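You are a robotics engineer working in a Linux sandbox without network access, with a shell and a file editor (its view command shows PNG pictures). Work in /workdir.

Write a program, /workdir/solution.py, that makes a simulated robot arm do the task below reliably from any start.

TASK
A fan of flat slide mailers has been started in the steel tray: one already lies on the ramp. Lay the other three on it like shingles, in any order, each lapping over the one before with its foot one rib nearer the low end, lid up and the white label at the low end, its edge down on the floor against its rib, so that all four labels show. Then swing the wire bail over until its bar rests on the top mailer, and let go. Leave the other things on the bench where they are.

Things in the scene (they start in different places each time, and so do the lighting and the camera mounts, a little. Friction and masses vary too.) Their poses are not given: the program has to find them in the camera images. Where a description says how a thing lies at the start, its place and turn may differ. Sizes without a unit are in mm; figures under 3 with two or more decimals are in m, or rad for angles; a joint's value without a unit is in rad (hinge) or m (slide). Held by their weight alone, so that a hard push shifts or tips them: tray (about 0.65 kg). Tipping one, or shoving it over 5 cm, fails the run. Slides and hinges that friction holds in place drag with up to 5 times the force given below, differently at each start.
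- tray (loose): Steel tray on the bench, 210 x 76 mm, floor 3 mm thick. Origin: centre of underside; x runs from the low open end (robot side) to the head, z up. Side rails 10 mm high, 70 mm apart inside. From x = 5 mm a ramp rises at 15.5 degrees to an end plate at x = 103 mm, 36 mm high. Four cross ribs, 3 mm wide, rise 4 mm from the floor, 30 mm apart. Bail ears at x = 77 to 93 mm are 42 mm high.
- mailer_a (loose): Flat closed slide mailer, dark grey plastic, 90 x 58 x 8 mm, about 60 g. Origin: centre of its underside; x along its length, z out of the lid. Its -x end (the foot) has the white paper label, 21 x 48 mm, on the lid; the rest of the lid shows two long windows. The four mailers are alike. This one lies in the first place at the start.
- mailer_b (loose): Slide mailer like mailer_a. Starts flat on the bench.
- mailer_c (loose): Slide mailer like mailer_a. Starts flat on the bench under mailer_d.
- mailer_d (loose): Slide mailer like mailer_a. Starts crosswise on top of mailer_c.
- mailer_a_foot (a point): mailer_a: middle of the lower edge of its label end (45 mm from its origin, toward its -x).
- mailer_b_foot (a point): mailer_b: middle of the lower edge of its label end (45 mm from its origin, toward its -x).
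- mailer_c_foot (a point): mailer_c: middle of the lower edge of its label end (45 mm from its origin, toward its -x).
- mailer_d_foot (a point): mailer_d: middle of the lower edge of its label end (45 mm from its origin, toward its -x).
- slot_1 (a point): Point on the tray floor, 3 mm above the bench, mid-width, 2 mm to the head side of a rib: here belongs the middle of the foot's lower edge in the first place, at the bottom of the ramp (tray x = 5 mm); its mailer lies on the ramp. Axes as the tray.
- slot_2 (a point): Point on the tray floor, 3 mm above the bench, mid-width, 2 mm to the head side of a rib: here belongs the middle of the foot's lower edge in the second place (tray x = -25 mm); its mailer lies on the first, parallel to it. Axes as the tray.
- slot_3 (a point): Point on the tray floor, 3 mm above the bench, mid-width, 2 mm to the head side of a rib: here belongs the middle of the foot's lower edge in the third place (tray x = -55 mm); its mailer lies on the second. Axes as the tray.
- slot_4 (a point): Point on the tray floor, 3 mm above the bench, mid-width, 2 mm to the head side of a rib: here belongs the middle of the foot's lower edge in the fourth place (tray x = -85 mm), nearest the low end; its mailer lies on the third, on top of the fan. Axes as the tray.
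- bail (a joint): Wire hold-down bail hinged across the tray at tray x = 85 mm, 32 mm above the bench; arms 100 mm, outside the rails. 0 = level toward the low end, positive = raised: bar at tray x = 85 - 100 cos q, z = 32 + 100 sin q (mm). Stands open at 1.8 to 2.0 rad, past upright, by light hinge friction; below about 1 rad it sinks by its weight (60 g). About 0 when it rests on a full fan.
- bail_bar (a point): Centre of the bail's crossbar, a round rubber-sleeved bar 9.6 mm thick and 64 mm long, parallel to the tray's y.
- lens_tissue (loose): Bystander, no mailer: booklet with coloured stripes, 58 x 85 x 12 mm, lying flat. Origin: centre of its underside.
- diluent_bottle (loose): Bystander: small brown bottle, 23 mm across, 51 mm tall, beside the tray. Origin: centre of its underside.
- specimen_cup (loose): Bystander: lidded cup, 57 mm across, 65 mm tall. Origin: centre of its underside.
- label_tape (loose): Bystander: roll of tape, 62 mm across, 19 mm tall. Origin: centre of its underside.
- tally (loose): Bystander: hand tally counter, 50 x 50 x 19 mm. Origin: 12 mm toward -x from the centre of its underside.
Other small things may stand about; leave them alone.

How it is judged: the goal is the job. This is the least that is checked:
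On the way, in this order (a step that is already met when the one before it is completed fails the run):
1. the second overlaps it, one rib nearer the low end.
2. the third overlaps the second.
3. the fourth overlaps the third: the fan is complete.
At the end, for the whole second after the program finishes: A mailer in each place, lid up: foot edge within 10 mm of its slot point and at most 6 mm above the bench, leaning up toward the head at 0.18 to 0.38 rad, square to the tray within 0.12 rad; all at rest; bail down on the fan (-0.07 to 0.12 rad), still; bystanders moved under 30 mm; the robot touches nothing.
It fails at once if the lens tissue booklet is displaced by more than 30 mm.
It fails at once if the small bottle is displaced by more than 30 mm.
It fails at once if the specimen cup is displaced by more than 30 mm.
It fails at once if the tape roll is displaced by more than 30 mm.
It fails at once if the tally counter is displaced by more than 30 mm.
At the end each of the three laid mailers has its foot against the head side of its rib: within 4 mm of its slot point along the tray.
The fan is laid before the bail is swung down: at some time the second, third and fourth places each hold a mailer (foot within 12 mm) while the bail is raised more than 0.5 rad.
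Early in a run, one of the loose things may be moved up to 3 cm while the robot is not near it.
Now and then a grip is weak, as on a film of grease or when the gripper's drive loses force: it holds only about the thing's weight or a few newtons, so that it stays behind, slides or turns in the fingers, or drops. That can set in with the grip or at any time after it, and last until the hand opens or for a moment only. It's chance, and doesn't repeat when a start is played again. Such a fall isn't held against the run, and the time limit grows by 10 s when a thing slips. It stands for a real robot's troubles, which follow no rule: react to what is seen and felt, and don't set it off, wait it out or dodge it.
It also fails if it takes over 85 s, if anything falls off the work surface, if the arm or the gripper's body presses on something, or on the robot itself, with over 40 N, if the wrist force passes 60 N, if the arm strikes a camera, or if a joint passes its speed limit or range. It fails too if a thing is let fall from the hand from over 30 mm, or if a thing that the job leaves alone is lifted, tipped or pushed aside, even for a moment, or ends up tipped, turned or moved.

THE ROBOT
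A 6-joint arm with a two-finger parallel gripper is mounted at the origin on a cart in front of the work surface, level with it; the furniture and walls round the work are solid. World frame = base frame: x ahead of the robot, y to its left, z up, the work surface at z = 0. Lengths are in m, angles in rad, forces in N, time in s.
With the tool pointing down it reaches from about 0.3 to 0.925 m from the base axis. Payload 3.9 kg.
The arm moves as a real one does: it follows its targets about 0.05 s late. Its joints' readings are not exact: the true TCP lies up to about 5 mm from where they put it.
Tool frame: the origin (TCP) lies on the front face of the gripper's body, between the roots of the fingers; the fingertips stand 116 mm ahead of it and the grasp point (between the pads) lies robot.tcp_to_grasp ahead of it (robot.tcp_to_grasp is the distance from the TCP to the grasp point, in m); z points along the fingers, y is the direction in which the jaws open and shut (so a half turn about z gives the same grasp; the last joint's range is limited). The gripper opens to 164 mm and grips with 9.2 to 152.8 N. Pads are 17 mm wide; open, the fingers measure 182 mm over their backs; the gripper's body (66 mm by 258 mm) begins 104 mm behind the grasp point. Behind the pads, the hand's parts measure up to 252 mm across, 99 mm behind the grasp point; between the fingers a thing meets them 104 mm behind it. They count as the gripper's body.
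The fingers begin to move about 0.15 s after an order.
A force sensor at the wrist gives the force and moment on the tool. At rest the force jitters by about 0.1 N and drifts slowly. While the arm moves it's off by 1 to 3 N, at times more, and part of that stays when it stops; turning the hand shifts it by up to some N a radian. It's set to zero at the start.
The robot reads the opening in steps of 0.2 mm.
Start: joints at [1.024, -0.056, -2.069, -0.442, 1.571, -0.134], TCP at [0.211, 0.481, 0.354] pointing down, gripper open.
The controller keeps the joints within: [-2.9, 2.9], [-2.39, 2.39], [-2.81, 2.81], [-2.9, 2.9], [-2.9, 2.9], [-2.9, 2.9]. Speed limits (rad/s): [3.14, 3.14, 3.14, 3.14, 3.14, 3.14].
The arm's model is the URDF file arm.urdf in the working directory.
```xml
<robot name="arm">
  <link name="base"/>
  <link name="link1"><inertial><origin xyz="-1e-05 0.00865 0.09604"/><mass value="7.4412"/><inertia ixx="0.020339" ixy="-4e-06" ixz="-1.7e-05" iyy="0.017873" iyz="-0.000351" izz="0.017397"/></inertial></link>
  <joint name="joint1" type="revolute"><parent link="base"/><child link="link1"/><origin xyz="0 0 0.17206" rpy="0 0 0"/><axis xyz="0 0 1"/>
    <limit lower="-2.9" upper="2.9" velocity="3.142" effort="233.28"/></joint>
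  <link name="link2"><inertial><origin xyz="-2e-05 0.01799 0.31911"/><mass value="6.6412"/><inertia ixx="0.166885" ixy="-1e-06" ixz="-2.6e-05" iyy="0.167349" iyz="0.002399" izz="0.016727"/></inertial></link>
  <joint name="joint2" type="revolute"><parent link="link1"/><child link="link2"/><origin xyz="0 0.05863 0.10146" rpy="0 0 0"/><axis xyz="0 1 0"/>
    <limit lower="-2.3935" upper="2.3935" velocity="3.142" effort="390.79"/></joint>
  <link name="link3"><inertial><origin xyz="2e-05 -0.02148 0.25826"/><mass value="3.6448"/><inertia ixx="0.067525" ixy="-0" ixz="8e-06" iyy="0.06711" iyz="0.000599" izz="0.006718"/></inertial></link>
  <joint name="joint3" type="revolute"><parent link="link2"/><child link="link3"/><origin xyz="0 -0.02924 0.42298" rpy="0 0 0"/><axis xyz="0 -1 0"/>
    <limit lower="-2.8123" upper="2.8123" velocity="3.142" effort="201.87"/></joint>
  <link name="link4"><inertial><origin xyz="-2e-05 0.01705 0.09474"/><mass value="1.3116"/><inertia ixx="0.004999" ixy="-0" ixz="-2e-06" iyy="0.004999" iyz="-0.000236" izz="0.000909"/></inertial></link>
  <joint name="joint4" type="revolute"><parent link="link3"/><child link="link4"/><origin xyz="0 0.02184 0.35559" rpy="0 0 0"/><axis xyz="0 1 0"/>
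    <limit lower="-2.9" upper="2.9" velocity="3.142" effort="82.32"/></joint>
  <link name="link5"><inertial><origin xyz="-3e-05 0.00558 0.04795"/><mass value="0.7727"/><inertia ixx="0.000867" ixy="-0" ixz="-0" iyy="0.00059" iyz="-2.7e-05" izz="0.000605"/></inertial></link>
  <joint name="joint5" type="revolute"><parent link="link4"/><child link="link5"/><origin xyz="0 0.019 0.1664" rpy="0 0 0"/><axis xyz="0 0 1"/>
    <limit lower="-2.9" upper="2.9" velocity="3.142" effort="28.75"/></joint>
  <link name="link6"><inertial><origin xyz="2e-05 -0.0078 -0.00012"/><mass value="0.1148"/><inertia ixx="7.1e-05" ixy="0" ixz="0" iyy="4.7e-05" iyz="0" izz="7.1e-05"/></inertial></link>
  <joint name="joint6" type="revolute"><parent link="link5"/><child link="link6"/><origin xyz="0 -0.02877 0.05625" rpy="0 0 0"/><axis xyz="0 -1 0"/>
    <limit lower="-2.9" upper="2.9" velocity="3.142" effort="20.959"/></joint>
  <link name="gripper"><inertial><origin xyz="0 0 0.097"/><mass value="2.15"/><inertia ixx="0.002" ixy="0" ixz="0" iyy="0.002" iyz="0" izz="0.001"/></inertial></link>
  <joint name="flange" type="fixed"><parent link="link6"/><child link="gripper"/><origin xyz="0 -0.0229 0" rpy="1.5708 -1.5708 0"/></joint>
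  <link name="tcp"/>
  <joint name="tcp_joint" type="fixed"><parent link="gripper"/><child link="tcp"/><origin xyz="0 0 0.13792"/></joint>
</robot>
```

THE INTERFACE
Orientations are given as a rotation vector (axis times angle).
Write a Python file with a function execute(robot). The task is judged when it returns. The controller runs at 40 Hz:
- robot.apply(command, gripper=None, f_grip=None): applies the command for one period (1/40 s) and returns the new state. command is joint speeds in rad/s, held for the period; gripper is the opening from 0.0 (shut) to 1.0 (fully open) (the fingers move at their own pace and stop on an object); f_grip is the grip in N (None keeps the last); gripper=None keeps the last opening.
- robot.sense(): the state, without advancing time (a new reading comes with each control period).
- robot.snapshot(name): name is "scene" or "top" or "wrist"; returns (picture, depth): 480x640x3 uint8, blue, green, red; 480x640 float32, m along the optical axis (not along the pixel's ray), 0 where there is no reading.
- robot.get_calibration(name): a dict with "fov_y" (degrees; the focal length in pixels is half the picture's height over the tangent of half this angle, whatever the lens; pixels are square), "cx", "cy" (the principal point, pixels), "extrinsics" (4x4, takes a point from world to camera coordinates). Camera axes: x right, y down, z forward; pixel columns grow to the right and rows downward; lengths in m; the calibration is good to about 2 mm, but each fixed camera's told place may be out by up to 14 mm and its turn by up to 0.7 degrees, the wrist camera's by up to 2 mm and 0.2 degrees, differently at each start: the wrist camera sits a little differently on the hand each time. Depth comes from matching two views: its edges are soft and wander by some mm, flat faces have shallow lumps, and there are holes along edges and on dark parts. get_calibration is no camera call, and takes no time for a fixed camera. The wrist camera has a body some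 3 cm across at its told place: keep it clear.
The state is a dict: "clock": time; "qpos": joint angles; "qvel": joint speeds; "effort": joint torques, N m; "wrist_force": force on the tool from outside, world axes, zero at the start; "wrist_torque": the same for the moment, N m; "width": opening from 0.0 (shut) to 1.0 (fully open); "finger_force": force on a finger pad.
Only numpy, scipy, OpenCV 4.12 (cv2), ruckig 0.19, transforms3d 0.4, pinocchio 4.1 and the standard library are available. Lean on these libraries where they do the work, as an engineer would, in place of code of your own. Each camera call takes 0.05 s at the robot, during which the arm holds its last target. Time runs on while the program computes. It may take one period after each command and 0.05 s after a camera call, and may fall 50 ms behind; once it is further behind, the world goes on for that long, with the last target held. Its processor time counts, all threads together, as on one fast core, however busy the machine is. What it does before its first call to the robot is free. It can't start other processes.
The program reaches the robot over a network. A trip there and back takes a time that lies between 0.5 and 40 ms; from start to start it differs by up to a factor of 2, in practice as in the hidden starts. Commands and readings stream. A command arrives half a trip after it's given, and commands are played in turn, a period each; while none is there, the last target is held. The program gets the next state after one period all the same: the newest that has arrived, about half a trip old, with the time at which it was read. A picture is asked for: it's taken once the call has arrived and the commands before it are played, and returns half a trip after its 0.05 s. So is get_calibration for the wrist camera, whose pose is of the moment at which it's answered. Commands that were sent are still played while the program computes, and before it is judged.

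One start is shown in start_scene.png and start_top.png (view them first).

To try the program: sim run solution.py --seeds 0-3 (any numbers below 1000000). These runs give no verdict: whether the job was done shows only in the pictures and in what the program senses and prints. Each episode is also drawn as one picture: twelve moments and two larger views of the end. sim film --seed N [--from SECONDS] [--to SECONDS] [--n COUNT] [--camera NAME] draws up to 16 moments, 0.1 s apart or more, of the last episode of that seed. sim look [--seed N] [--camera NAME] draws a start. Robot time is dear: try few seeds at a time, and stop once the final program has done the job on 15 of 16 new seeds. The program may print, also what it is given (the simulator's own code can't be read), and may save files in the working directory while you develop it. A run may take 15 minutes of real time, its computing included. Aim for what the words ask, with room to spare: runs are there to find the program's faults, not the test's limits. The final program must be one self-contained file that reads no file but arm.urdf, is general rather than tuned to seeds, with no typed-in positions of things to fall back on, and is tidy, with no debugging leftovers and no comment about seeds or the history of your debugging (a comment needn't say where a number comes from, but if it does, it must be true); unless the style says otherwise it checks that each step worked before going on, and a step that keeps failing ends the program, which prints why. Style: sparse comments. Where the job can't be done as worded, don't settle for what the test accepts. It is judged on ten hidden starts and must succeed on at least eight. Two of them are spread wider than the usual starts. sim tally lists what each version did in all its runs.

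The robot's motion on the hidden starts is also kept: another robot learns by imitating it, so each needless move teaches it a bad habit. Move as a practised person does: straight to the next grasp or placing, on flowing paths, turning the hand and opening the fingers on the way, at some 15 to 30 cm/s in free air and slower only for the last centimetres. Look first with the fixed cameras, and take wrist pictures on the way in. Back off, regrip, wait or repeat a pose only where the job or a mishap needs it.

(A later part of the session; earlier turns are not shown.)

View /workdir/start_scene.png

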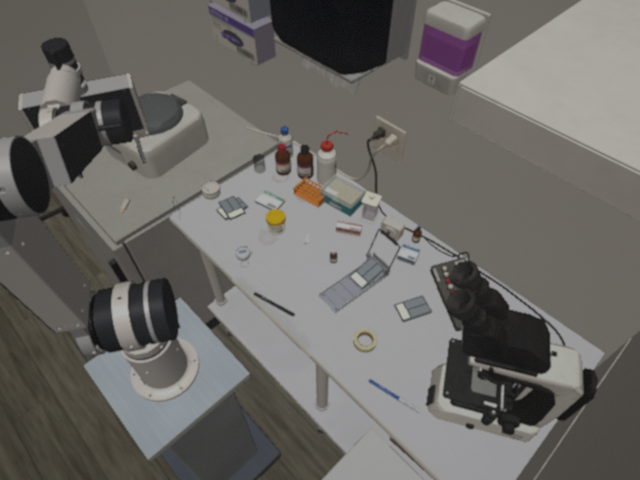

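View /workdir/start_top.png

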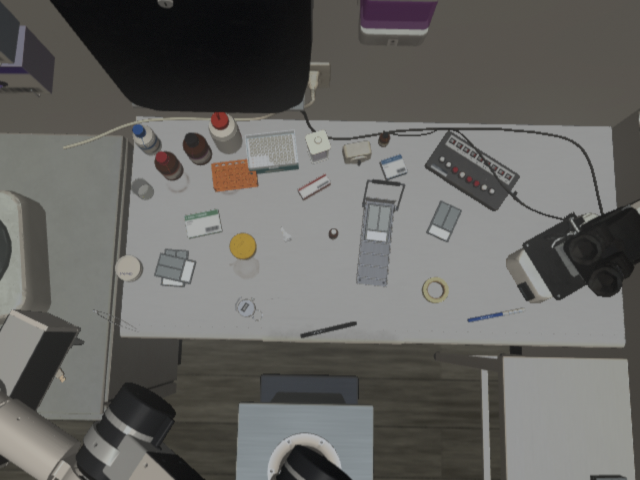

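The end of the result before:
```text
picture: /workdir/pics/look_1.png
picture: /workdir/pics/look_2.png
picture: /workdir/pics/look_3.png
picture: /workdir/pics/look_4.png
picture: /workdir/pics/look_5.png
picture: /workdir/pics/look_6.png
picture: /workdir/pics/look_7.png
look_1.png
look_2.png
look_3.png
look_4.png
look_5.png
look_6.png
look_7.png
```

```bash
cd /workdir; python3 -c "
import cv2,numpy as np
I=[cv2.imread(f'pics/look_{k}.png') for k in range(1,8)];print([i.shape for i in I])
I=[cv2.resize(i,(640,480))[80:380] for i in I]
cv2.imwrite('/tmp/a.png',cv2.resize(np.vstack([np.hstack(I[k:k+2]) for k in (0,2,4)]),None,fx=1.4,fy=1.4))"
```

View /tmp/a.png

View /workdir/pics/look_7.png

```text
[(480, 640, 3), (480, 640, 3), (480, 640, 3), (480, 640, 3), (480, 640, 3), (480, 640, 3), (480, 640, 3)]
```

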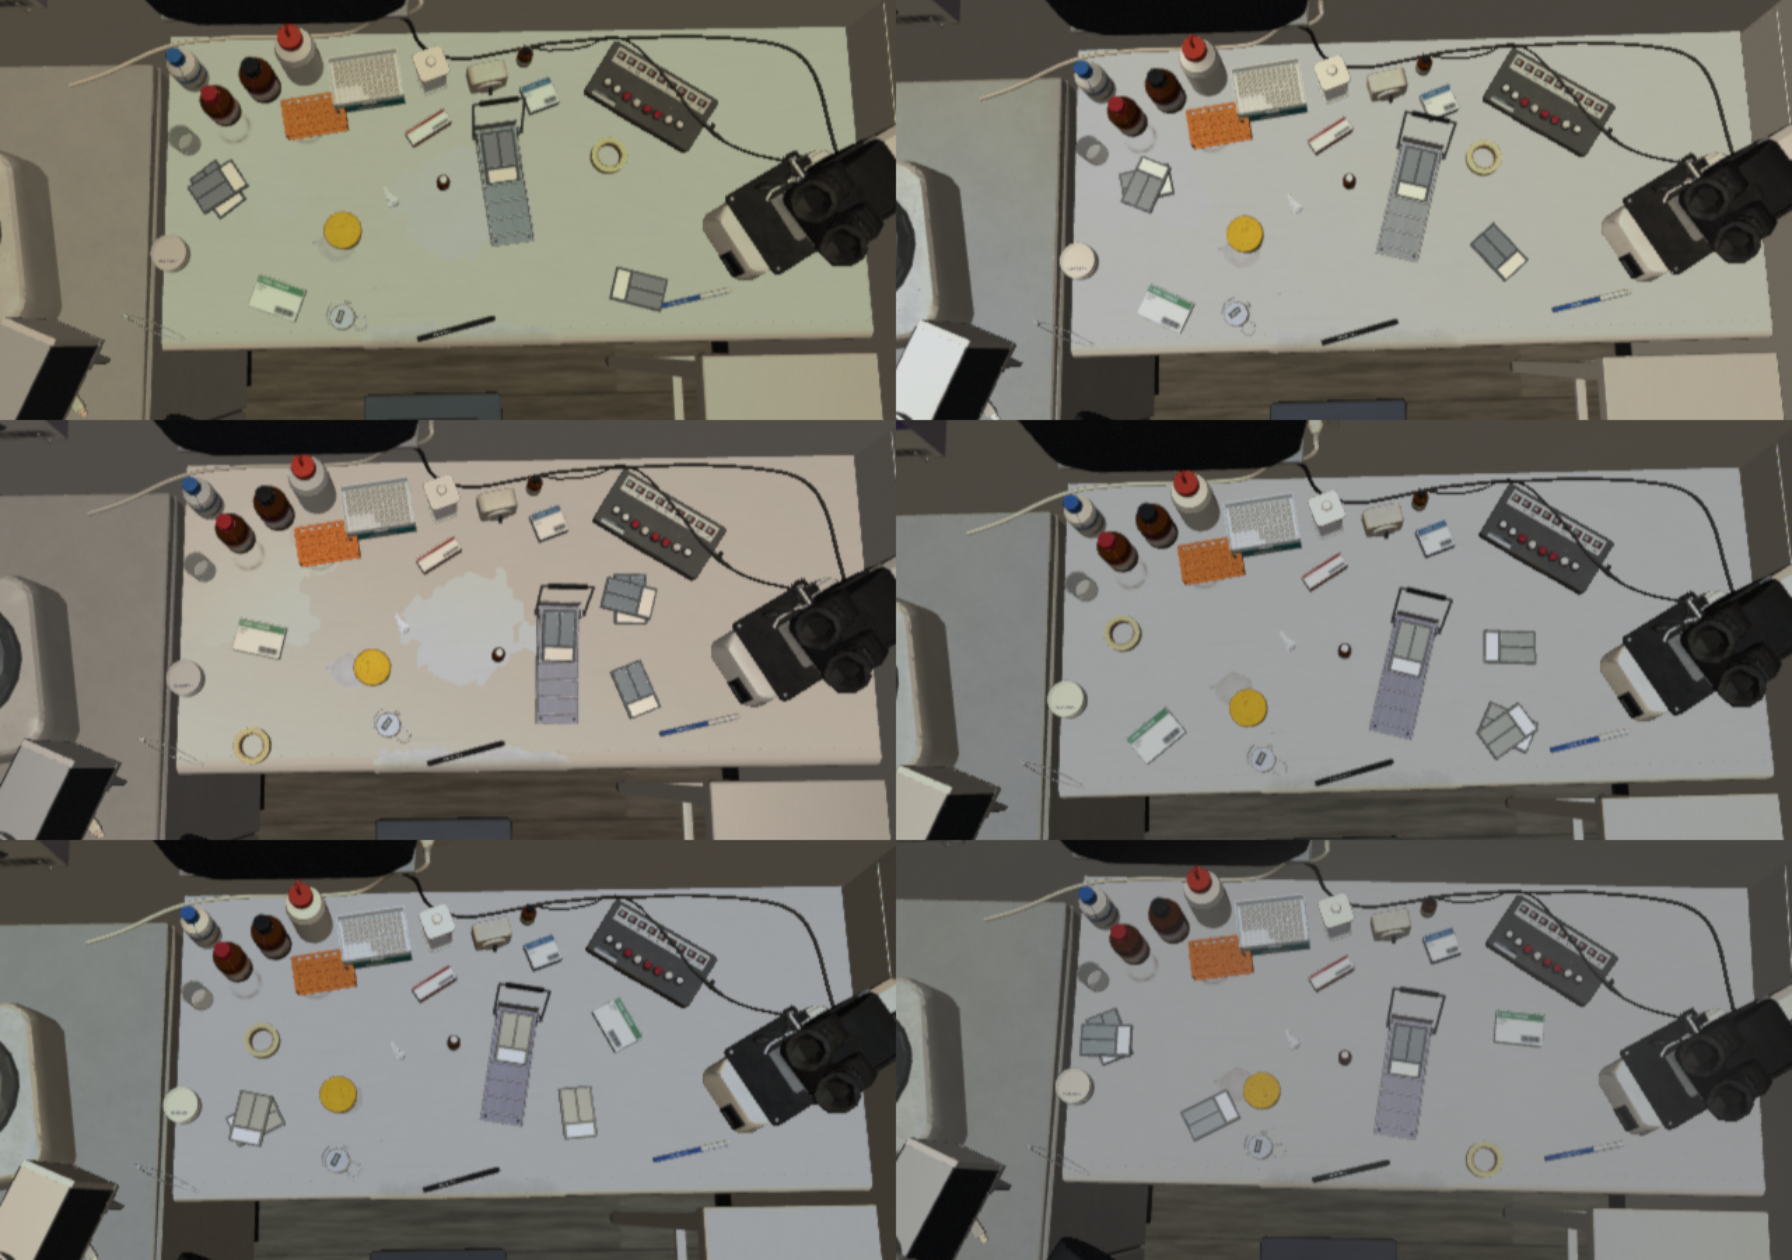

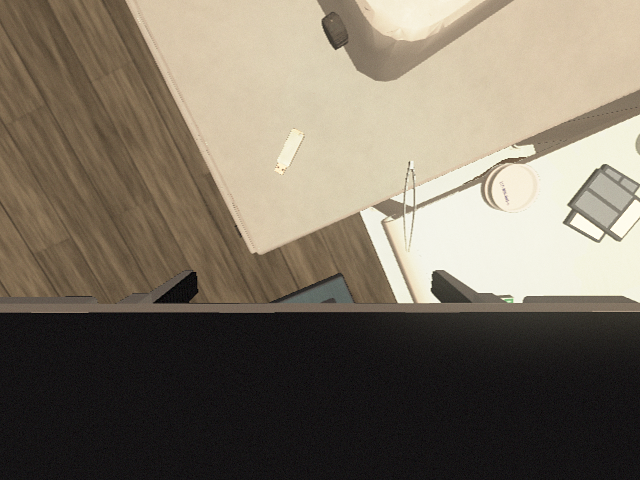

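```bash
cd /workdir; mkdir -p data; cat > probe.py <<'E'
import numpy as np, pickle, time, os
def execute(robot):
    D={}
    for n in ("top","scene","wrist"):
        D[n]=robot.snapshot(n)+(robot.get_calibration(n),)
    D['s']=robot.sense()
    k=len(os.listdir('/workdir/data'))
    nm='/workdir/data/s_%08x.pkl'%(int(D['top'][0].astype(np.int64).sum())&0xffffffff)
    pickle.dump(D,open(nm,'wb'))
    print(nm,robot.tcp_to_grasp,D['s'],[a for a in dir(robot) if a[0]!='_'])
    for n in ("top","scene","wrist"): print(n,D[n][2]['fov_y'],D[n][2]['cx'],D[n][2]['cy'],np.linalg.inv(D[n][2]['extrinsics']).round(4))
E
time sim run probe.py --seeds 0-1
```

```text
seed 0: ran (1.47 s)
  peaks (forces smoothed over 0.04 s; joint_speed as a share of its limit): {'wrist_N': 0.03, 'joint_speed': 0.0}
  printed:
    /workdir/data/s_05f7e247.pkl 0.1042 {'clock': 0.1667, 'qpos': array([ 1.02381729, -0.056269  , -2.06952958, -0.44137691,  1.57079949,
           -0.13419669]), 'qvel': array([-1.52860786e-04,  9.84292911e-06,  2.08415656e-03,  9.29891718e-04,
           -1.29507918e-03,  6.99964330e-04]), 'effort': array([ 4.21325074e-03, -3.13528214e+01,  2.95518080e+01, -7.81538818e+00,
            5.54979988e-03, -1.43967882e-02]), 'wrist_force': array([0.09350739, 0.00604464, 0.05597505]), 'wrist_torque': array([0.00427843, 0.00681045, 0.00072723]), 'finger_force': 0.0, 'width': 1.0001889552602705} ['Unreachable', 'apply', 'get_calibration', 'sense', 'snapshot', 'tcp_to_grasp']
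    top 45.002786863275695 318.4710449887789 241.93420445978592 [[-0.0031 -0.9869  0.1613  0.3062]
     [-1.      0.0028 -0.002  -0.0093]
     [ 0.0016 -0.1613 -0.9869  1.401 ]
     [ 0.      0.      0.      1.    ]]
    scene 55.04935288955882 317.0520631704878 247.09227930460568 [[ 0.7181 -0.5579  0.416  -0.0429]
     [-0.6954 -0.5511  0.4613 -0.6261]
     [-0.0281 -0.6206 -0.7837  1.0976]
     [ 0.      0.      0.      1.    ]]
    wrist 69.48765436677567 318.9289825468648 246.37698103109165 [[ 9.160e-01 -3.918e-01 -8.690e-02  2.427e-01]
     [-4.013e-01 -8.946e-01 -1.967e-01  5.489e-01]
     [-7.000e-04  2.151e-01 -9.766e-01  4.717e-01]
     [ 0.000e+00  0.000e+00  0.000e+00  1.000e+00]]
seed 1: ran (1.52 s, 0.05 s of it while the program computed)
  peaks (forces smoothed over 0.04 s; joint_speed as a share of its limit): {'wrist_N': 0.03, 'joint_speed': 0.0}
  printed:
    /workdir/data/s_05961362.pkl 0.1042 {'clock': 0.2167, 'qpos': array([ 1.02380951, -0.05631322, -2.06955661, -0.44136468,  1.57077544,
           -0.13420904]), 'qvel': array([ 0.0015508 , -0.00189099,  0.00038529, -0.00060509,  0.00283395,
            0.00140517]), 'effort': array([ 3.14582100e-03, -3.13881721e+01,  2.95684215e+01, -7.82723509e+00,
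            3.36353110e-03, -9.92293457e-03]), 'wrist_force': array([0.00323441, 0.02573179, 0.09333137]), 'wrist_torque': array([0.00189382, 0.0051592 , 0.00321562]), 'finger_force': 0.0, 'width': 1.0001889552602705} ['Unreachable', 'apply', 'get_calibration', 'sense', 'snapshot', 'tcp_to_grasp']
    top 45.002786863275695 318.4710449887789 241.93420445978592 [[-1.8800e-02 -9.9030e-01  1.3770e-01  2.9610e-01]
     [-9.9980e-01  1.8800e-02 -1.4000e-03 -1.7000e-02]
     [-1.2000e-03 -1.3770e-01 -9.9050e-01  1.3901e+00]
     [ 0.0000e+00  0.0000e+00  0.0000e+00  1.0000e+00]]
    scene 55.04935288955882 317.0520631704878 247.09227930460568 [[ 0.7281 -0.5339  0.4299 -0.0233]
     [-0.6855 -0.5633  0.4613 -0.6054]
     [-0.0041 -0.6306 -0.7761  1.0927]
     [ 0.      0.      0.      1.    ]]
    wrist 69.48765436677567 318.9289825468648 246.37698103109165 [[ 9.160e-01 -3.918e-01 -8.690e-02  2.427e-01]
     [-4.013e-01 -8.946e-01 -1.967e-01  5.489e-01]
     [-7.000e-04  2.151e-01 -9.766e-01  4.717e-01]
     [ 0.000e+00  0.000e+00  0.000e+00  1.000e+00]]
2 run

real	0m24.470s
user	0m0.044s
sys	0m0.038s
```

```bash
cd /workdir; sed -i '/for n in ("top","scene","wrist"): print/d; s/print(nm,.*/print(nm)/' probe.py; mv data/s_05f7e247.pkl data/s0.pkl; mv data/s_05961362.pkl data/s1.pkl; sim run probe.py --seeds 2-13 > /tmp/o; k=2; for f in $(grep -o '/workdir/data/s_.*pkl' /tmp/o); do mv $f data/s$k.pkl; k=$((k+1)); done; ls data
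cat > /tmp/v.py <<'E'
import pickle,numpy as np,cv2,pinocchio as pin
def cloud(s):
    im,d,c=s; f=240/np.tan(np.radians(c['fov_y'])/2); v,u=np.mgrid[:480,:640]
    P=np.stack([(u-c['cx'])/f*d,(v-c['cy'])/f*d,d],-1); T=np.linalg.inv(c['extrinsics']); return P@T[:3,:3].T+T[:3,3]
D=pickle.load(open('data/s3.pkl','rb'))
m=pin.buildModelFromUrdf('arm.urdf');dd=m.createData();pin.framesForwardKinematics(m,dd,D['s']['qpos']);T=dd.oMf[m.getFrameId('tcp')].homogeneous
print(T.round(4));print((np.linalg.inv(T)@np.linalg.inv(D['wrist'][2]['extrinsics'])).round(4))
P=cloud(D['top']);z=P[...,2]
a=cv2.applyColorMap(np.clip((z+.02)/.06*255,0,255).astype('u1'),cv2.COLORMAP_TURBO);a[D['top'][1]==0]=0
b=cv2.applyColorMap(np.clip((z)/.5*255,0,255).astype('u1'),cv2.COLORMAP_TURBO);b[D['top'][1]==0]=0
P=cloud(D['wrist']);z=P[...,2]
c=cv2.applyColorMap(np.clip((z+.02)/.06*255,0,255).astype('u1'),cv2.COLORMAP_TURBO);c[D['wrist'][1]==0]=0
P=cloud(D['scene']);z=P[...,2]
e=cv2.applyColorMap(np.clip((z)/.5*255,0,255).astype('u1'),cv2.COLORMAP_TURBO);e[D['scene'][1]==0]=0
cv2.imwrite('/tmp/a.png',np.vstack([np.hstack([D['top'][0],a,b]),np.hstack([D['wrist'][0],c,e])]))
E
python3 /tmp/v.py
```

View /tmp/a.png

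```text
s0.pkl
s1.pkl
s10.pkl
s11.pkl
s12.pkl
s13.pkl
s2.pkl
s3.pkl
s4.pkl
s5.pkl
s6.pkl
s7.pkl
s8.pkl
s9.pkl
[[ 4.012e-01  9.160e-01 -6.000e-04  2.105e-01]
 [ 9.160e-01 -4.012e-01 -9.000e-04  4.807e-01]
 [-1.100e-03 -2.000e-04 -1.000e+00  3.538e-01]
 [ 0.000e+00  0.000e+00  0.000e+00  1.000e+00]]
[[-1.000e-04 -9.768e-01 -2.140e-01  7.530e-02]
 [ 1.000e+00 -0.000e+00 -5.000e-04  2.100e-03]
 [ 5.000e-04 -2.140e-01  9.768e-01 -1.180e-01]
 [ 0.000e+00  0.000e+00  0.000e+00  1.000e+00]]
```

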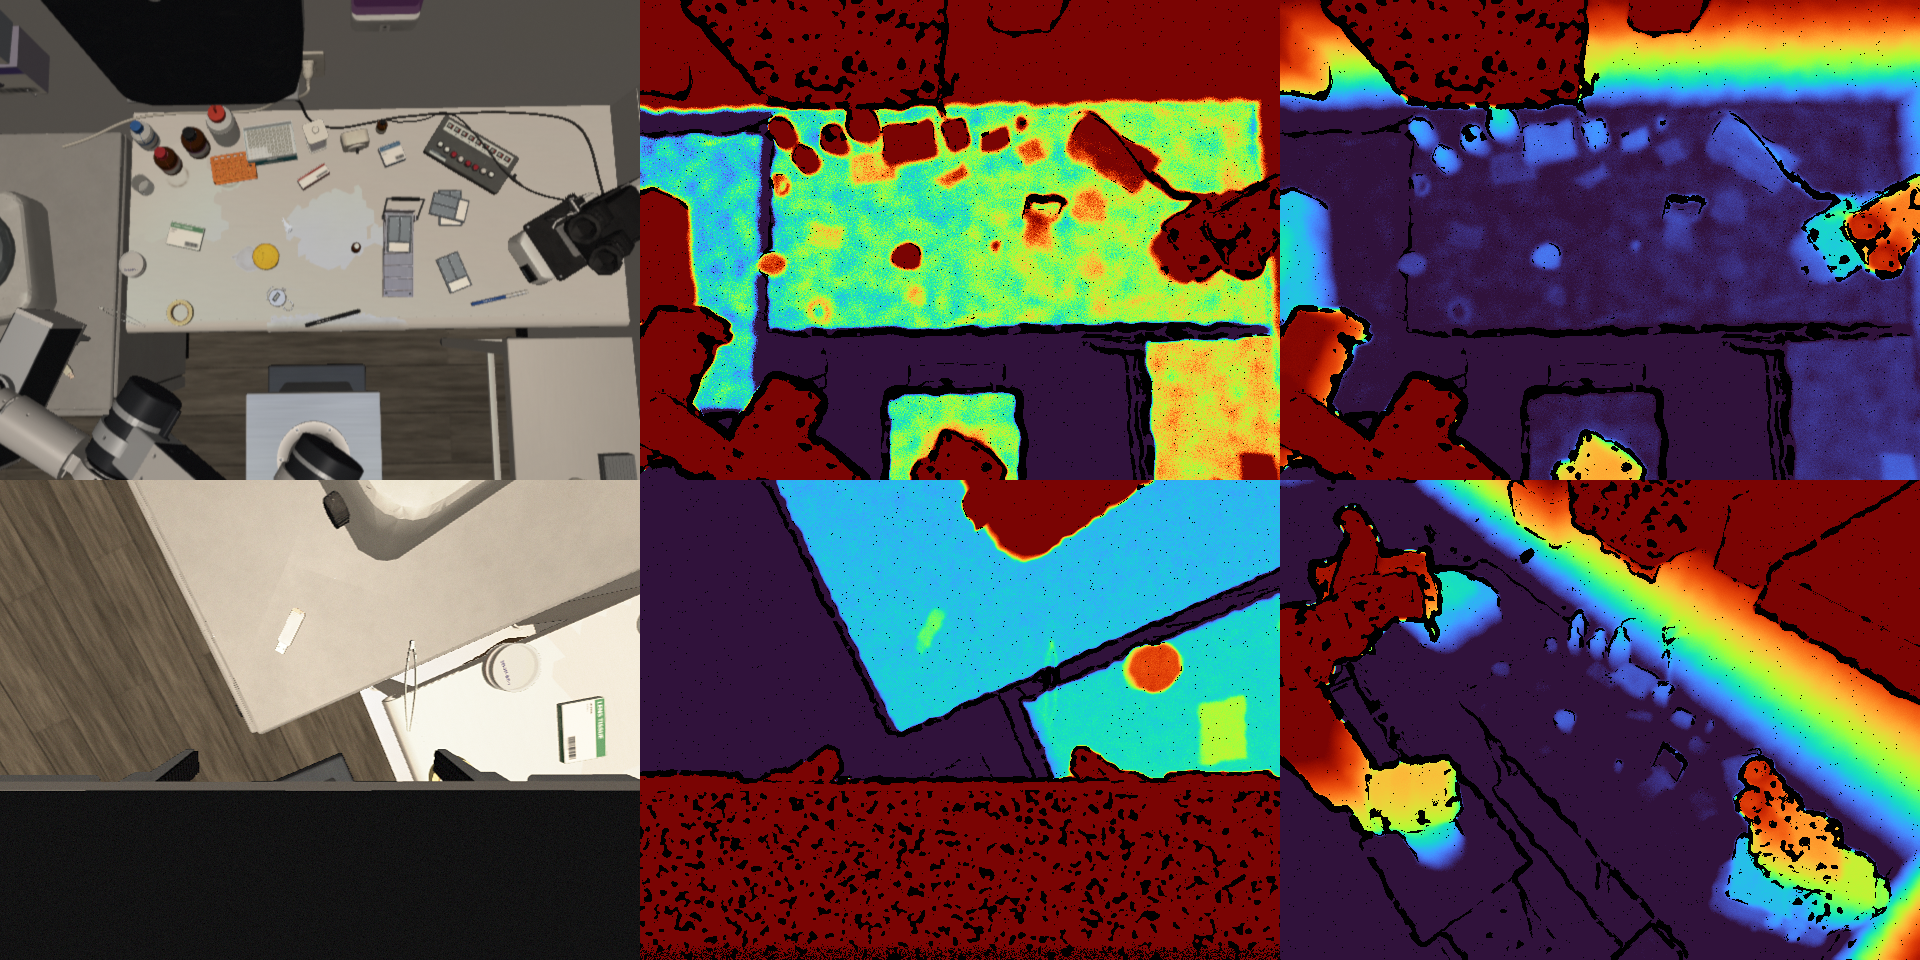

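```bash
cd /workdir; cat > /tmp/v.py <<'E'
import pickle,numpy as np,cv2
def ortho(s,z,x0,x1,y0,y1,res):
    im,d,c=s; f=240/np.tan(np.radians(c['fov_y'])/2); E=c['extrinsics']
    X,Y=np.meshgrid(np.arange(x1,x0,-res),np.arange(y1,y0,-res),indexing='ij')
    P=np.stack([X,Y,X*0+z],-1)@E[:3,:3].T+E[:3,3]
    return cv2.remap(im,(P[...,0]/P[...,2]*f+c['cx']).astype('f4'),(P[...,1]/P[...,2]*f+c['cy']).astype('f4'),cv2.INTER_CUBIC)
I=[]
for k in [0,3,7,8,9,10,11,12,13]:
    D=pickle.load(open(f'data/s{k}.pkl','rb')); o=ortho(D['top'],0.01,.25,.85,-.55,.5,.0016); cv2.putText(o,str(k),(5,20),0,.7,(0,0,255),2); I.append(o)
cv2.imwrite('/tmp/a.png',np.vstack([np.hstack(I[k:k+3]) for k in (0,3,6)]))
E
python3 /tmp/v.py
```

View /tmp/a.png

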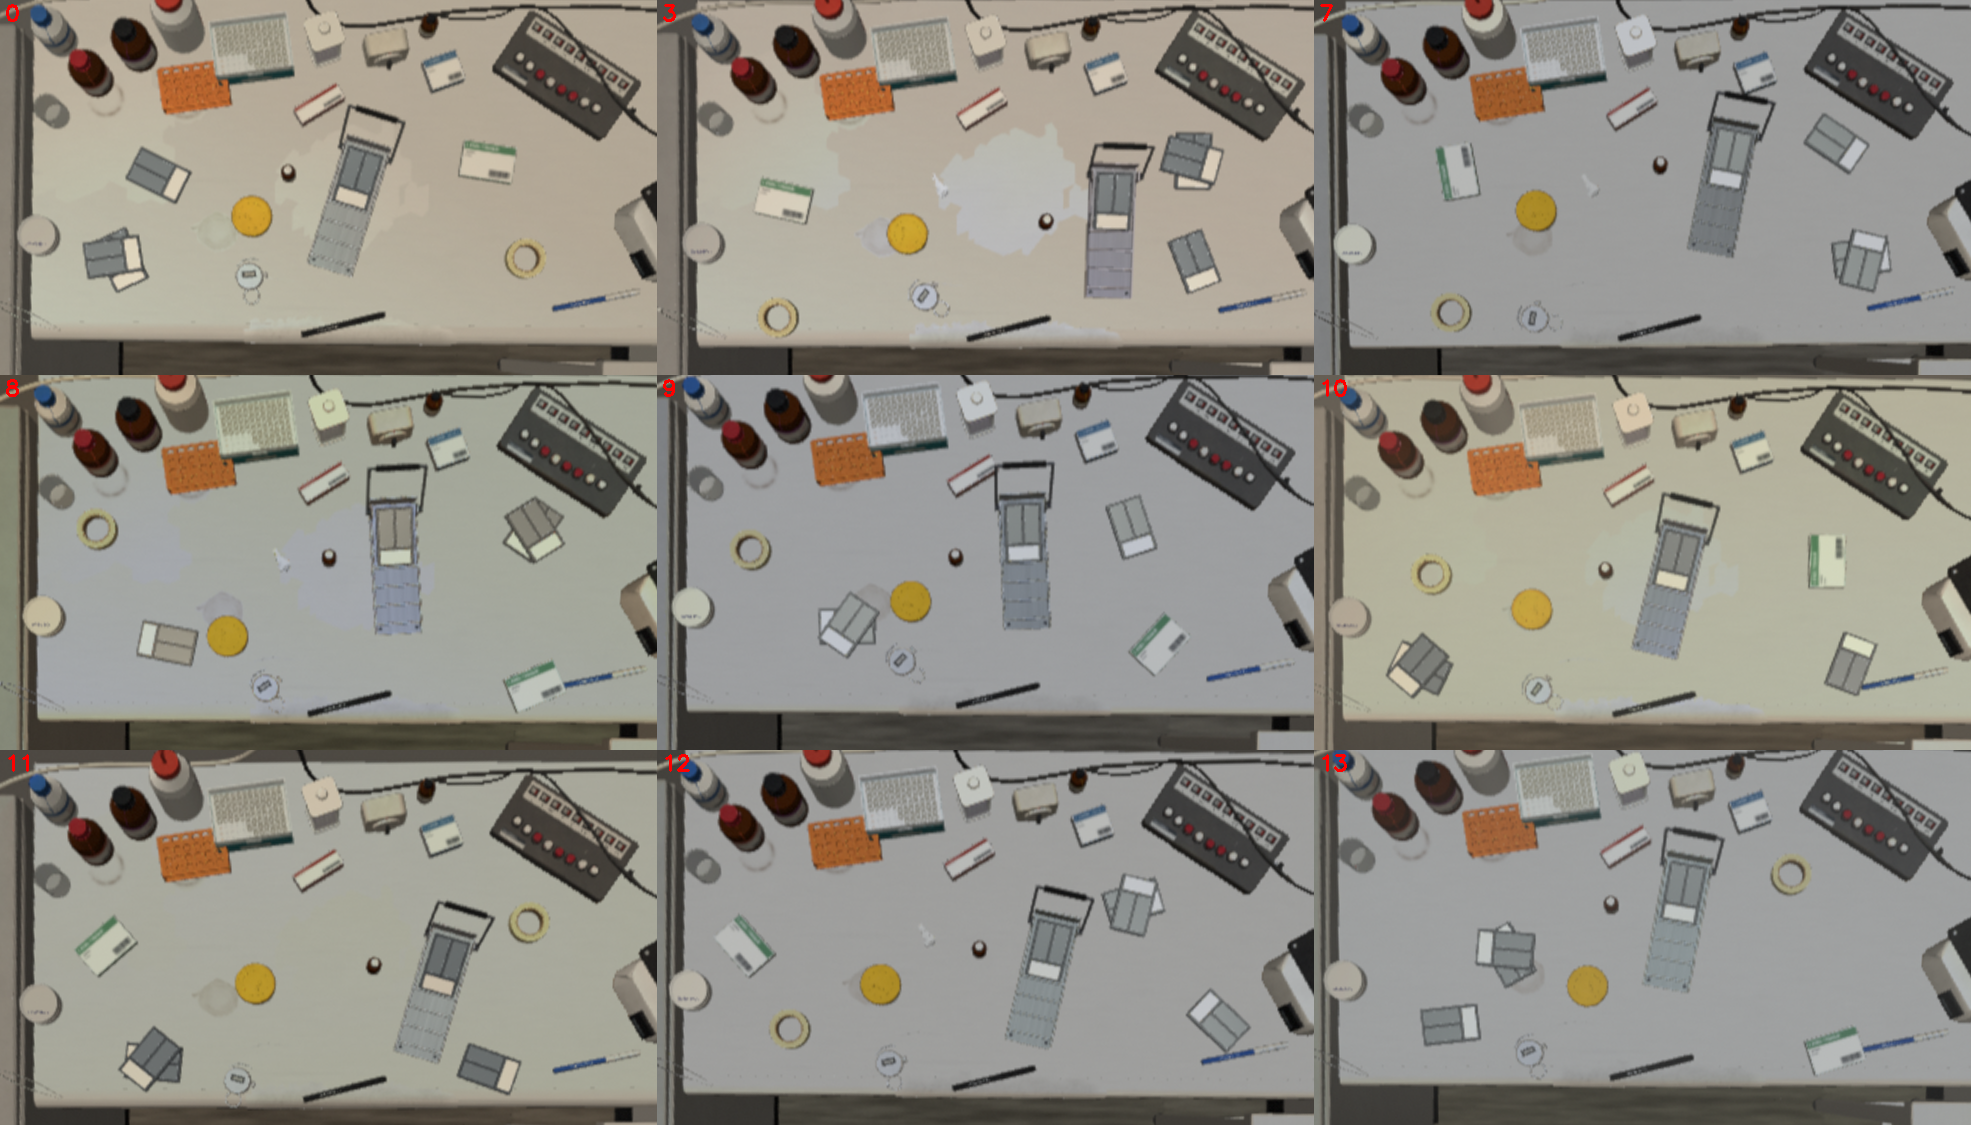

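```bash
cd /workdir; cat > probe2.py <<'E'
import numpy as np, pickle, pinocchio as pin
from scipy.spatial.transform import Rotation as Ro
m=pin.buildModelFromUrdf('arm.urdf');dd=m.createData();F=m.getFrameId('tcp')
def fk(q):
    pin.framesForwardKinematics(m,dd,q);return dd.oMf[F].homogeneous.copy()
def frame(p):
    T=np.eye(4);T[:3,:3]=Ro.from_euler('ZY',[p[3],-p[4]]).as_matrix()@np.diag([1,-1,-1.]);T[:3,3]=p[:3]-.116*T[:3,2];return T
def ik(T,q):
    q=q.copy()
    for _ in range(4):
        C=fk(q);e=np.r_[T[:3,3]-C[:3,3],pin.log3(T[:3,:3]@C[:3,:3].T)]
        q+=np.linalg.solve(pin.computeFrameJacobian(m,dd,q,F,pin.LOCAL_WORLD_ALIGNED),e)
    return q
def execute(robot):
    s=robot.sense();S={'q':s['qpos'].copy()};T=fk(S['q'])
    S['p']=np.r_[T[:3,3]+.116*T[:3,2],np.arctan2(T[1,0],T[0,0]),0];L=[];P=[]
    def step(p,**k):
        q=ik(frame(p),S['q']);s=robot.apply((q-S['q'])*40,**k);S['q']=q;S['p']=p;L.append((p,q,s));return s
    def go(p,t,**k):
        a=S['p'];p=np.array(p,float);n=int(t*40)
        for i in range(1,n+1):
            u=i/n;step(a+(p-a)*u**3*(10-15*u+6*u*u),**k)
    def snap():
        for _ in range(3):step(S['p'])
        P.append(robot.snapshot('wrist')+(robot.get_calibration('wrist'),robot.sense(),S['p']))
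    go([.482,-.228,.15,0,0],3,gripper=.5);snap()
    go([.594,-.356,.13,0,0],1);snap()
    go([.432,-.361,.11,.37,0],1.2);snap()
    go([.36,-.33,.008,.37,0],1.2);snap()
    for _ in range(6):f0=step(S['p'])['wrist_force']
    for _ in range(80):
        s=step(S['p']-[0,0,.00025,0,0])
        if s['wrist_force'][2]-f0[2]>5:break
    print('touch',S['p'],s['wrist_force'],f0)
    go([.36,-.33,.04,.37,0],.6)
    go([.40,-.228,.11,0,.27],1.2);snap()
    pickle.dump((L,P),open('/workdir/data/p2.pkl','wb'))
E
sim run probe2.py --seeds 3; cat > /tmp/v.py <<'E'
import pickle,numpy as np,cv2,sys
sys.path.insert(0,'.');from probe2 import fk
np.set_printoptions(precision=4,suppress=True,linewidth=200)
def cloud(s):
    im,d,c=s[:3]; f=240/np.tan(np.radians(c['fov_y'])/2); v,u=np.mgrid[:480,:640]
    P=np.stack([(u-c['cx'])/f*d,(v-c['cy'])/f*d,d],-1); T=np.linalg.inv(c['extrinsics']); return P@T[:3,:3].T+T[:3,3]
L,P=pickle.load(open('data/p2.pkl','rb'));R=[]
for s in P:
    z=cloud(s)[...,2];print(np.median(z[:280][abs(z[:280])<.006]),s[3]['clock'])
    a=cv2.applyColorMap(np.clip((z+.005)/.04*255,0,255).astype('u1'),cv2.COLORMAP_TURBO);a[s[1]==0]=0
    R.append(np.hstack([s[0],a])[60:310,:])
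cv2.imwrite('/tmp/a.png',cv2.resize(np.vstack(R),None,fx=1.5,fy=1.5,interpolation=cv2.INTER_CUBIC))
for i,(p,q,s) in enumerate(L):
    if i%10==0 or 265<i<325 and i%2==0: print(i,round(s['clock'],3),p[:3],(fk(s['qpos'])-fk(q))[:3,3]*1000,s['wrist_force'].round(2),round(s['width'],3))
E
python3 /tmp/v.py
```

View /tmp/a.png

```text
seed 3: ran (11.37 s)
  peaks (forces smoothed over 0.04 s; joint_speed as a share of its limit): {'wrist_N': 26.56, 'joint_speed': 0.41}
  printed:
    touch [ 0.36    -0.33    -0.00275  0.37     0.     ] [-4.63750906  3.90058126 14.97561746] [-0.26809682 -0.4073099  -0.3845253 ]
seed 3 drawn, picture: /workdir/pics/film_15_3.png
1 run
-0.001825754371223176 3.1333
-0.0021253366300592325 4.2583
-0.001224079245518761 5.5917
-0.0014559911546566662 6.925
-0.002591834025158335 10.075
0 0.025 [0.2104 0.4805 0.2377] [0.0935 0.103  0.0067] [ 0.14  0.16 -0.26] 1.0
10 0.275 [0.2122 0.4758 0.2371] [-0.8201  2.198   0.7579] [-0.69  1.31 -0.53] 0.923
20 0.525 [0.2214 0.4518 0.2342] [-2.1902  6.1338  1.2051] [-0.5   0.49  0.13] 0.698
30 0.775 [0.241  0.4008 0.2278] [-3.9147 10.8496  1.8676] [-0.96  0.46 -1.57] 0.508
40 1.025 [0.2708 0.323  0.2182] [-5.3921 15.4218  2.8172] [-0.85  2.4  -0.37] 0.499
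50 1.275 [0.3086 0.2244 0.206 ] [-6.5907 18.3423  3.2307] [-0.83  0.37 -0.86] 0.499
60 1.525 [0.3504 0.1152 0.1925] [-7.3921 19.2373  3.1852] [-0.99 -2.14 -0.98] 0.499
70 1.775 [0.3918 0.0072 0.1791] [-7.775  18.1514  2.3895] [ 0.76 -1.37 -0.41] 0.499
80 2.025 [ 0.4283 -0.0879  0.1673] [-6.7521 15.2093  1.9423] [-1.1  -0.68  0.36] 0.499
90 2.275 [ 0.4562 -0.1607  0.1583] [-5.0968 10.8085  1.4083] [ 1.93 -0.75 -1.02] 0.499
100 2.525 [ 0.4736 -0.2061  0.1527] [-3.2182  5.898   0.8446] [-0.81 -1.67 -0.16] 0.499
110 2.775 [ 0.481  -0.2253  0.1503] [-0.8266  1.5983  0.5927] [ 0.81 -1.31 -0.18] 0.499
120 3.025 [ 0.482 -0.228  0.15 ] [ 0.1782 -0.0813  0.4274] [ 0.1  -0.37 -0.56] 0.499
130 3.333 [ 0.4885 -0.2354  0.1488] [-2.7693  3.5183  1.0699] [-1.24  0.5  -0.36] 0.499
140 3.583 [ 0.5276 -0.2801  0.1419] [-8.0662  9.7383  2.4796] [-2.01  0.67 -0.03] 0.499
150 3.833 [ 0.5757 -0.3351  0.1333] [-6.3958  7.4167  1.7945] [ 1.74 -0.57 -0.77] 0.499
160 4.083 [ 0.5939 -0.3559  0.13  ] [-0.2122  0.0357  0.319 ] [ 0.55 -1.38 -0.16] 0.499
170 4.383 [ 0.5924 -0.356   0.1298] [ 1.6894 -0.407   0.5271] [ 0.63 -0.74  0.33] 0.499
180 4.633 [ 0.5648 -0.3569  0.1264] [8.1757 0.112  1.425 ] [ 0.47  0.38 -0.22] 0.499
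190 4.883 [ 0.5067 -0.3587  0.1192] [11.5482  0.0866  1.9173] [ 0.23  1.33 -0.88] 0.499
200 5.133 [ 0.4525 -0.3604  0.1125] [ 7.795  -0.0783  1.4479] [-0.23 -0.44 -0.88] 0.499
210 5.383 [ 0.4324 -0.361   0.11  ] [ 1.2006 -0.3324  0.6476] [-0.52 -0.58 -0.34] 0.499
220 5.692 [ 0.4316 -0.3608  0.1095] [ 0.6432 -0.5031  1.0656] [ 0.55 -0.53 -0.2 ] 0.499
230 5.942 [ 0.421  -0.3563  0.0945] [ 3.5677 -1.6562  5.5009] [1.13 0.15 0.56] 0.499
240 6.192 [ 0.396  -0.3455  0.059 ] [ 5.2836 -2.3943  7.7877] [ 0.25 -1.19  0.25] 0.499
250 6.442 [ 0.371  -0.3347  0.0235] [ 3.7919 -1.6951  5.5682] [-0.46 -0.07 -1.62] 0.499
260 6.692 [ 0.3604 -0.3302  0.0085] [ 0.7323 -0.3802  1.1601] [-0.8   0.54 -1.27] 0.499
266 6.842 [ 0.36  -0.33   0.008] [ 0.2611 -0.3163  0.4121] [-0.18 -0.32 -0.27] 0.499
268 6.95 [ 0.36  -0.33   0.008] [ 0.2741 -0.3219  0.4328] [-0.31 -0.28 -0.45] 0.499
270 7.0 [ 0.36  -0.33   0.008] [ 0.272  -0.3152  0.4222] [-0.13 -0.41 -0.35] 0.499
272 7.05 [ 0.36  -0.33   0.008] [ 0.2692 -0.3229  0.4334] [-0.21 -0.29 -0.29] 0.499
274 7.1 [ 0.36   -0.33    0.0077] [ 0.2561 -0.3256  0.6723] [-0.33 -0.24 -0.07] 0.499
276 7.15 [ 0.36   -0.33    0.0072] [ 0.3046 -0.376   0.9297] [ 0.2  -0.25 -0.58] 0.499
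278 7.2 [ 0.36   -0.33    0.0067] [ 0.3819 -0.4586  0.9929] [ 0.06 -0.32 -0.32] 0.499
280 7.25 [ 0.36   -0.33    0.0062] [ 0.423  -0.5082  0.9816] [ 0.4  -0.41 -0.35] 0.499
282 7.3 [ 0.36   -0.33    0.0057] [ 0.3897 -0.4799  0.9254] [-0.1  -0.41 -0.62] 0.499
284 7.35 [ 0.36   -0.33    0.0052] [ 0.3709 -0.4478  0.8737] [-0.31 -0.37 -0.52] 0.499
286 7.4 [ 0.36   -0.33    0.0047] [ 0.3463 -0.4071  0.8232] [-0.29 -0.28 -0.65] 0.499
288 7.45 [ 0.36   -0.33    0.0042] [ 0.329  -0.3915  0.802 ] [-0.39 -0.23 -0.43] 0.499
290 7.5 [ 0.36   -0.33    0.0037] [ 0.3063 -0.3804  0.7843] [ 0.21 -0.48 -0.52] 0.499
292 7.55 [ 0.36   -0.33    0.0032] [ 0.3243 -0.3787  0.7896] [ 0.14 -0.46 -0.79] 0.499
294 7.6 [ 0.36   -0.33    0.0027] [ 0.2966 -0.3695  0.7522] [ 0.01 -0.62 -0.17] 0.499
296 7.65 [ 0.36   -0.33    0.0022] [ 0.298  -0.3703  0.7568] [ 0.05 -0.53 -0.21] 0.499
298 7.7 [ 0.36   -0.33    0.0017] [ 0.2865 -0.3565  0.7441] [ 0.08 -0.44 -0.21] 0.499
300 7.75 [ 0.36   -0.33    0.0012] [ 0.3021 -0.3523  0.744 ] [-0.02 -0.28 -0.41] 0.499
302 7.8 [ 0.36   -0.33    0.0007] [ 0.2891 -0.3439  0.7275] [-0.16 -0.78 -0.37] 0.499
304 7.85 [ 0.36   -0.33    0.0002] [ 0.2858 -0.3585  0.7392] [-0.06 -0.64 -0.26] 0.499
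306 7.9 [ 0.36   -0.33   -0.0003] [ 0.2761 -0.3383  0.7375] [-0.27 -0.46 -0.02] 0.499
308 7.95 [ 0.36   -0.33   -0.0008] [ 0.292  -0.3399  0.7432] [-0.06 -0.22 -0.1 ] 0.499
310 8.0 [ 0.36   -0.33   -0.0013] [ 0.294  -0.3527  0.7544] [-0.26 -0.22 -0.37] 0.499
312 8.05 [ 0.36   -0.33   -0.0018] [ 0.2754 -0.3465  0.7372] [ 0.09 -0.46 -0.12] 0.499
314 8.1 [ 0.36   -0.33   -0.0023] [ 0.2826 -0.3392  0.7355] [ 0.01 -0.42 -0.32] 0.499
316 8.15 [ 0.36   -0.33   -0.0028] [ 0.3053 -0.3736  0.8128] [-4.64  3.9  14.98] 0.501
318 8.2 [ 0.36   -0.33   -0.0025] [ 0.3025 -0.3532  0.5769] [-9.7   9.77 27.37] 0.501
320 8.25 [ 0.36   -0.33   -0.0012] [ 0.2886 -0.335  -0.5921] [-2.61  3.14  5.95] 0.501
322 8.3 [ 0.36   -0.33    0.0017] [-0.0433  0.0381 -2.8036] [ 0.04 -0.78 -1.27] 0.501
324 8.35 [ 0.36   -0.33    0.0062] [-0.4544  0.5301 -4.9288] [ 0.19 -0.06 -2.22] 0.499
330 8.5 [ 0.36   -0.33    0.0252] [-0.4548  0.5252 -6.7477] [ 0.25 -0.37 -0.23] 0.499
340 8.75 [ 0.36 -0.33  0.04] [-0.0489  0.029  -0.1835] [-0.32  0.1   0.27] 0.499
350 9.0 [ 0.3626 -0.3234  0.0445] [-0.148  -3.5702 -1.3694] [ 0.74 -1.96 -1.28] 0.499
360 9.25 [ 0.3739 -0.2946  0.0643] [-0.6426 -6.9398 -4.0251] [-0.32 -0.82 -0.22] 0.499
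370 9.5 [ 0.389  -0.2561  0.0907] [-0.4858 -7.4375 -3.5943] [ 0.85 -1.7   1.39] 0.499
380 9.75 [ 0.3986 -0.2316  0.1075] [-0.1477 -3.4656 -1.1008] [0.52 0.84 0.5 ] 0.499
390 10.0 [ 0.4   -0.228  0.11 ] [ 0.1436 -0.4964  0.3538] [-0.22 -0.42 -0.28] 0.499
```

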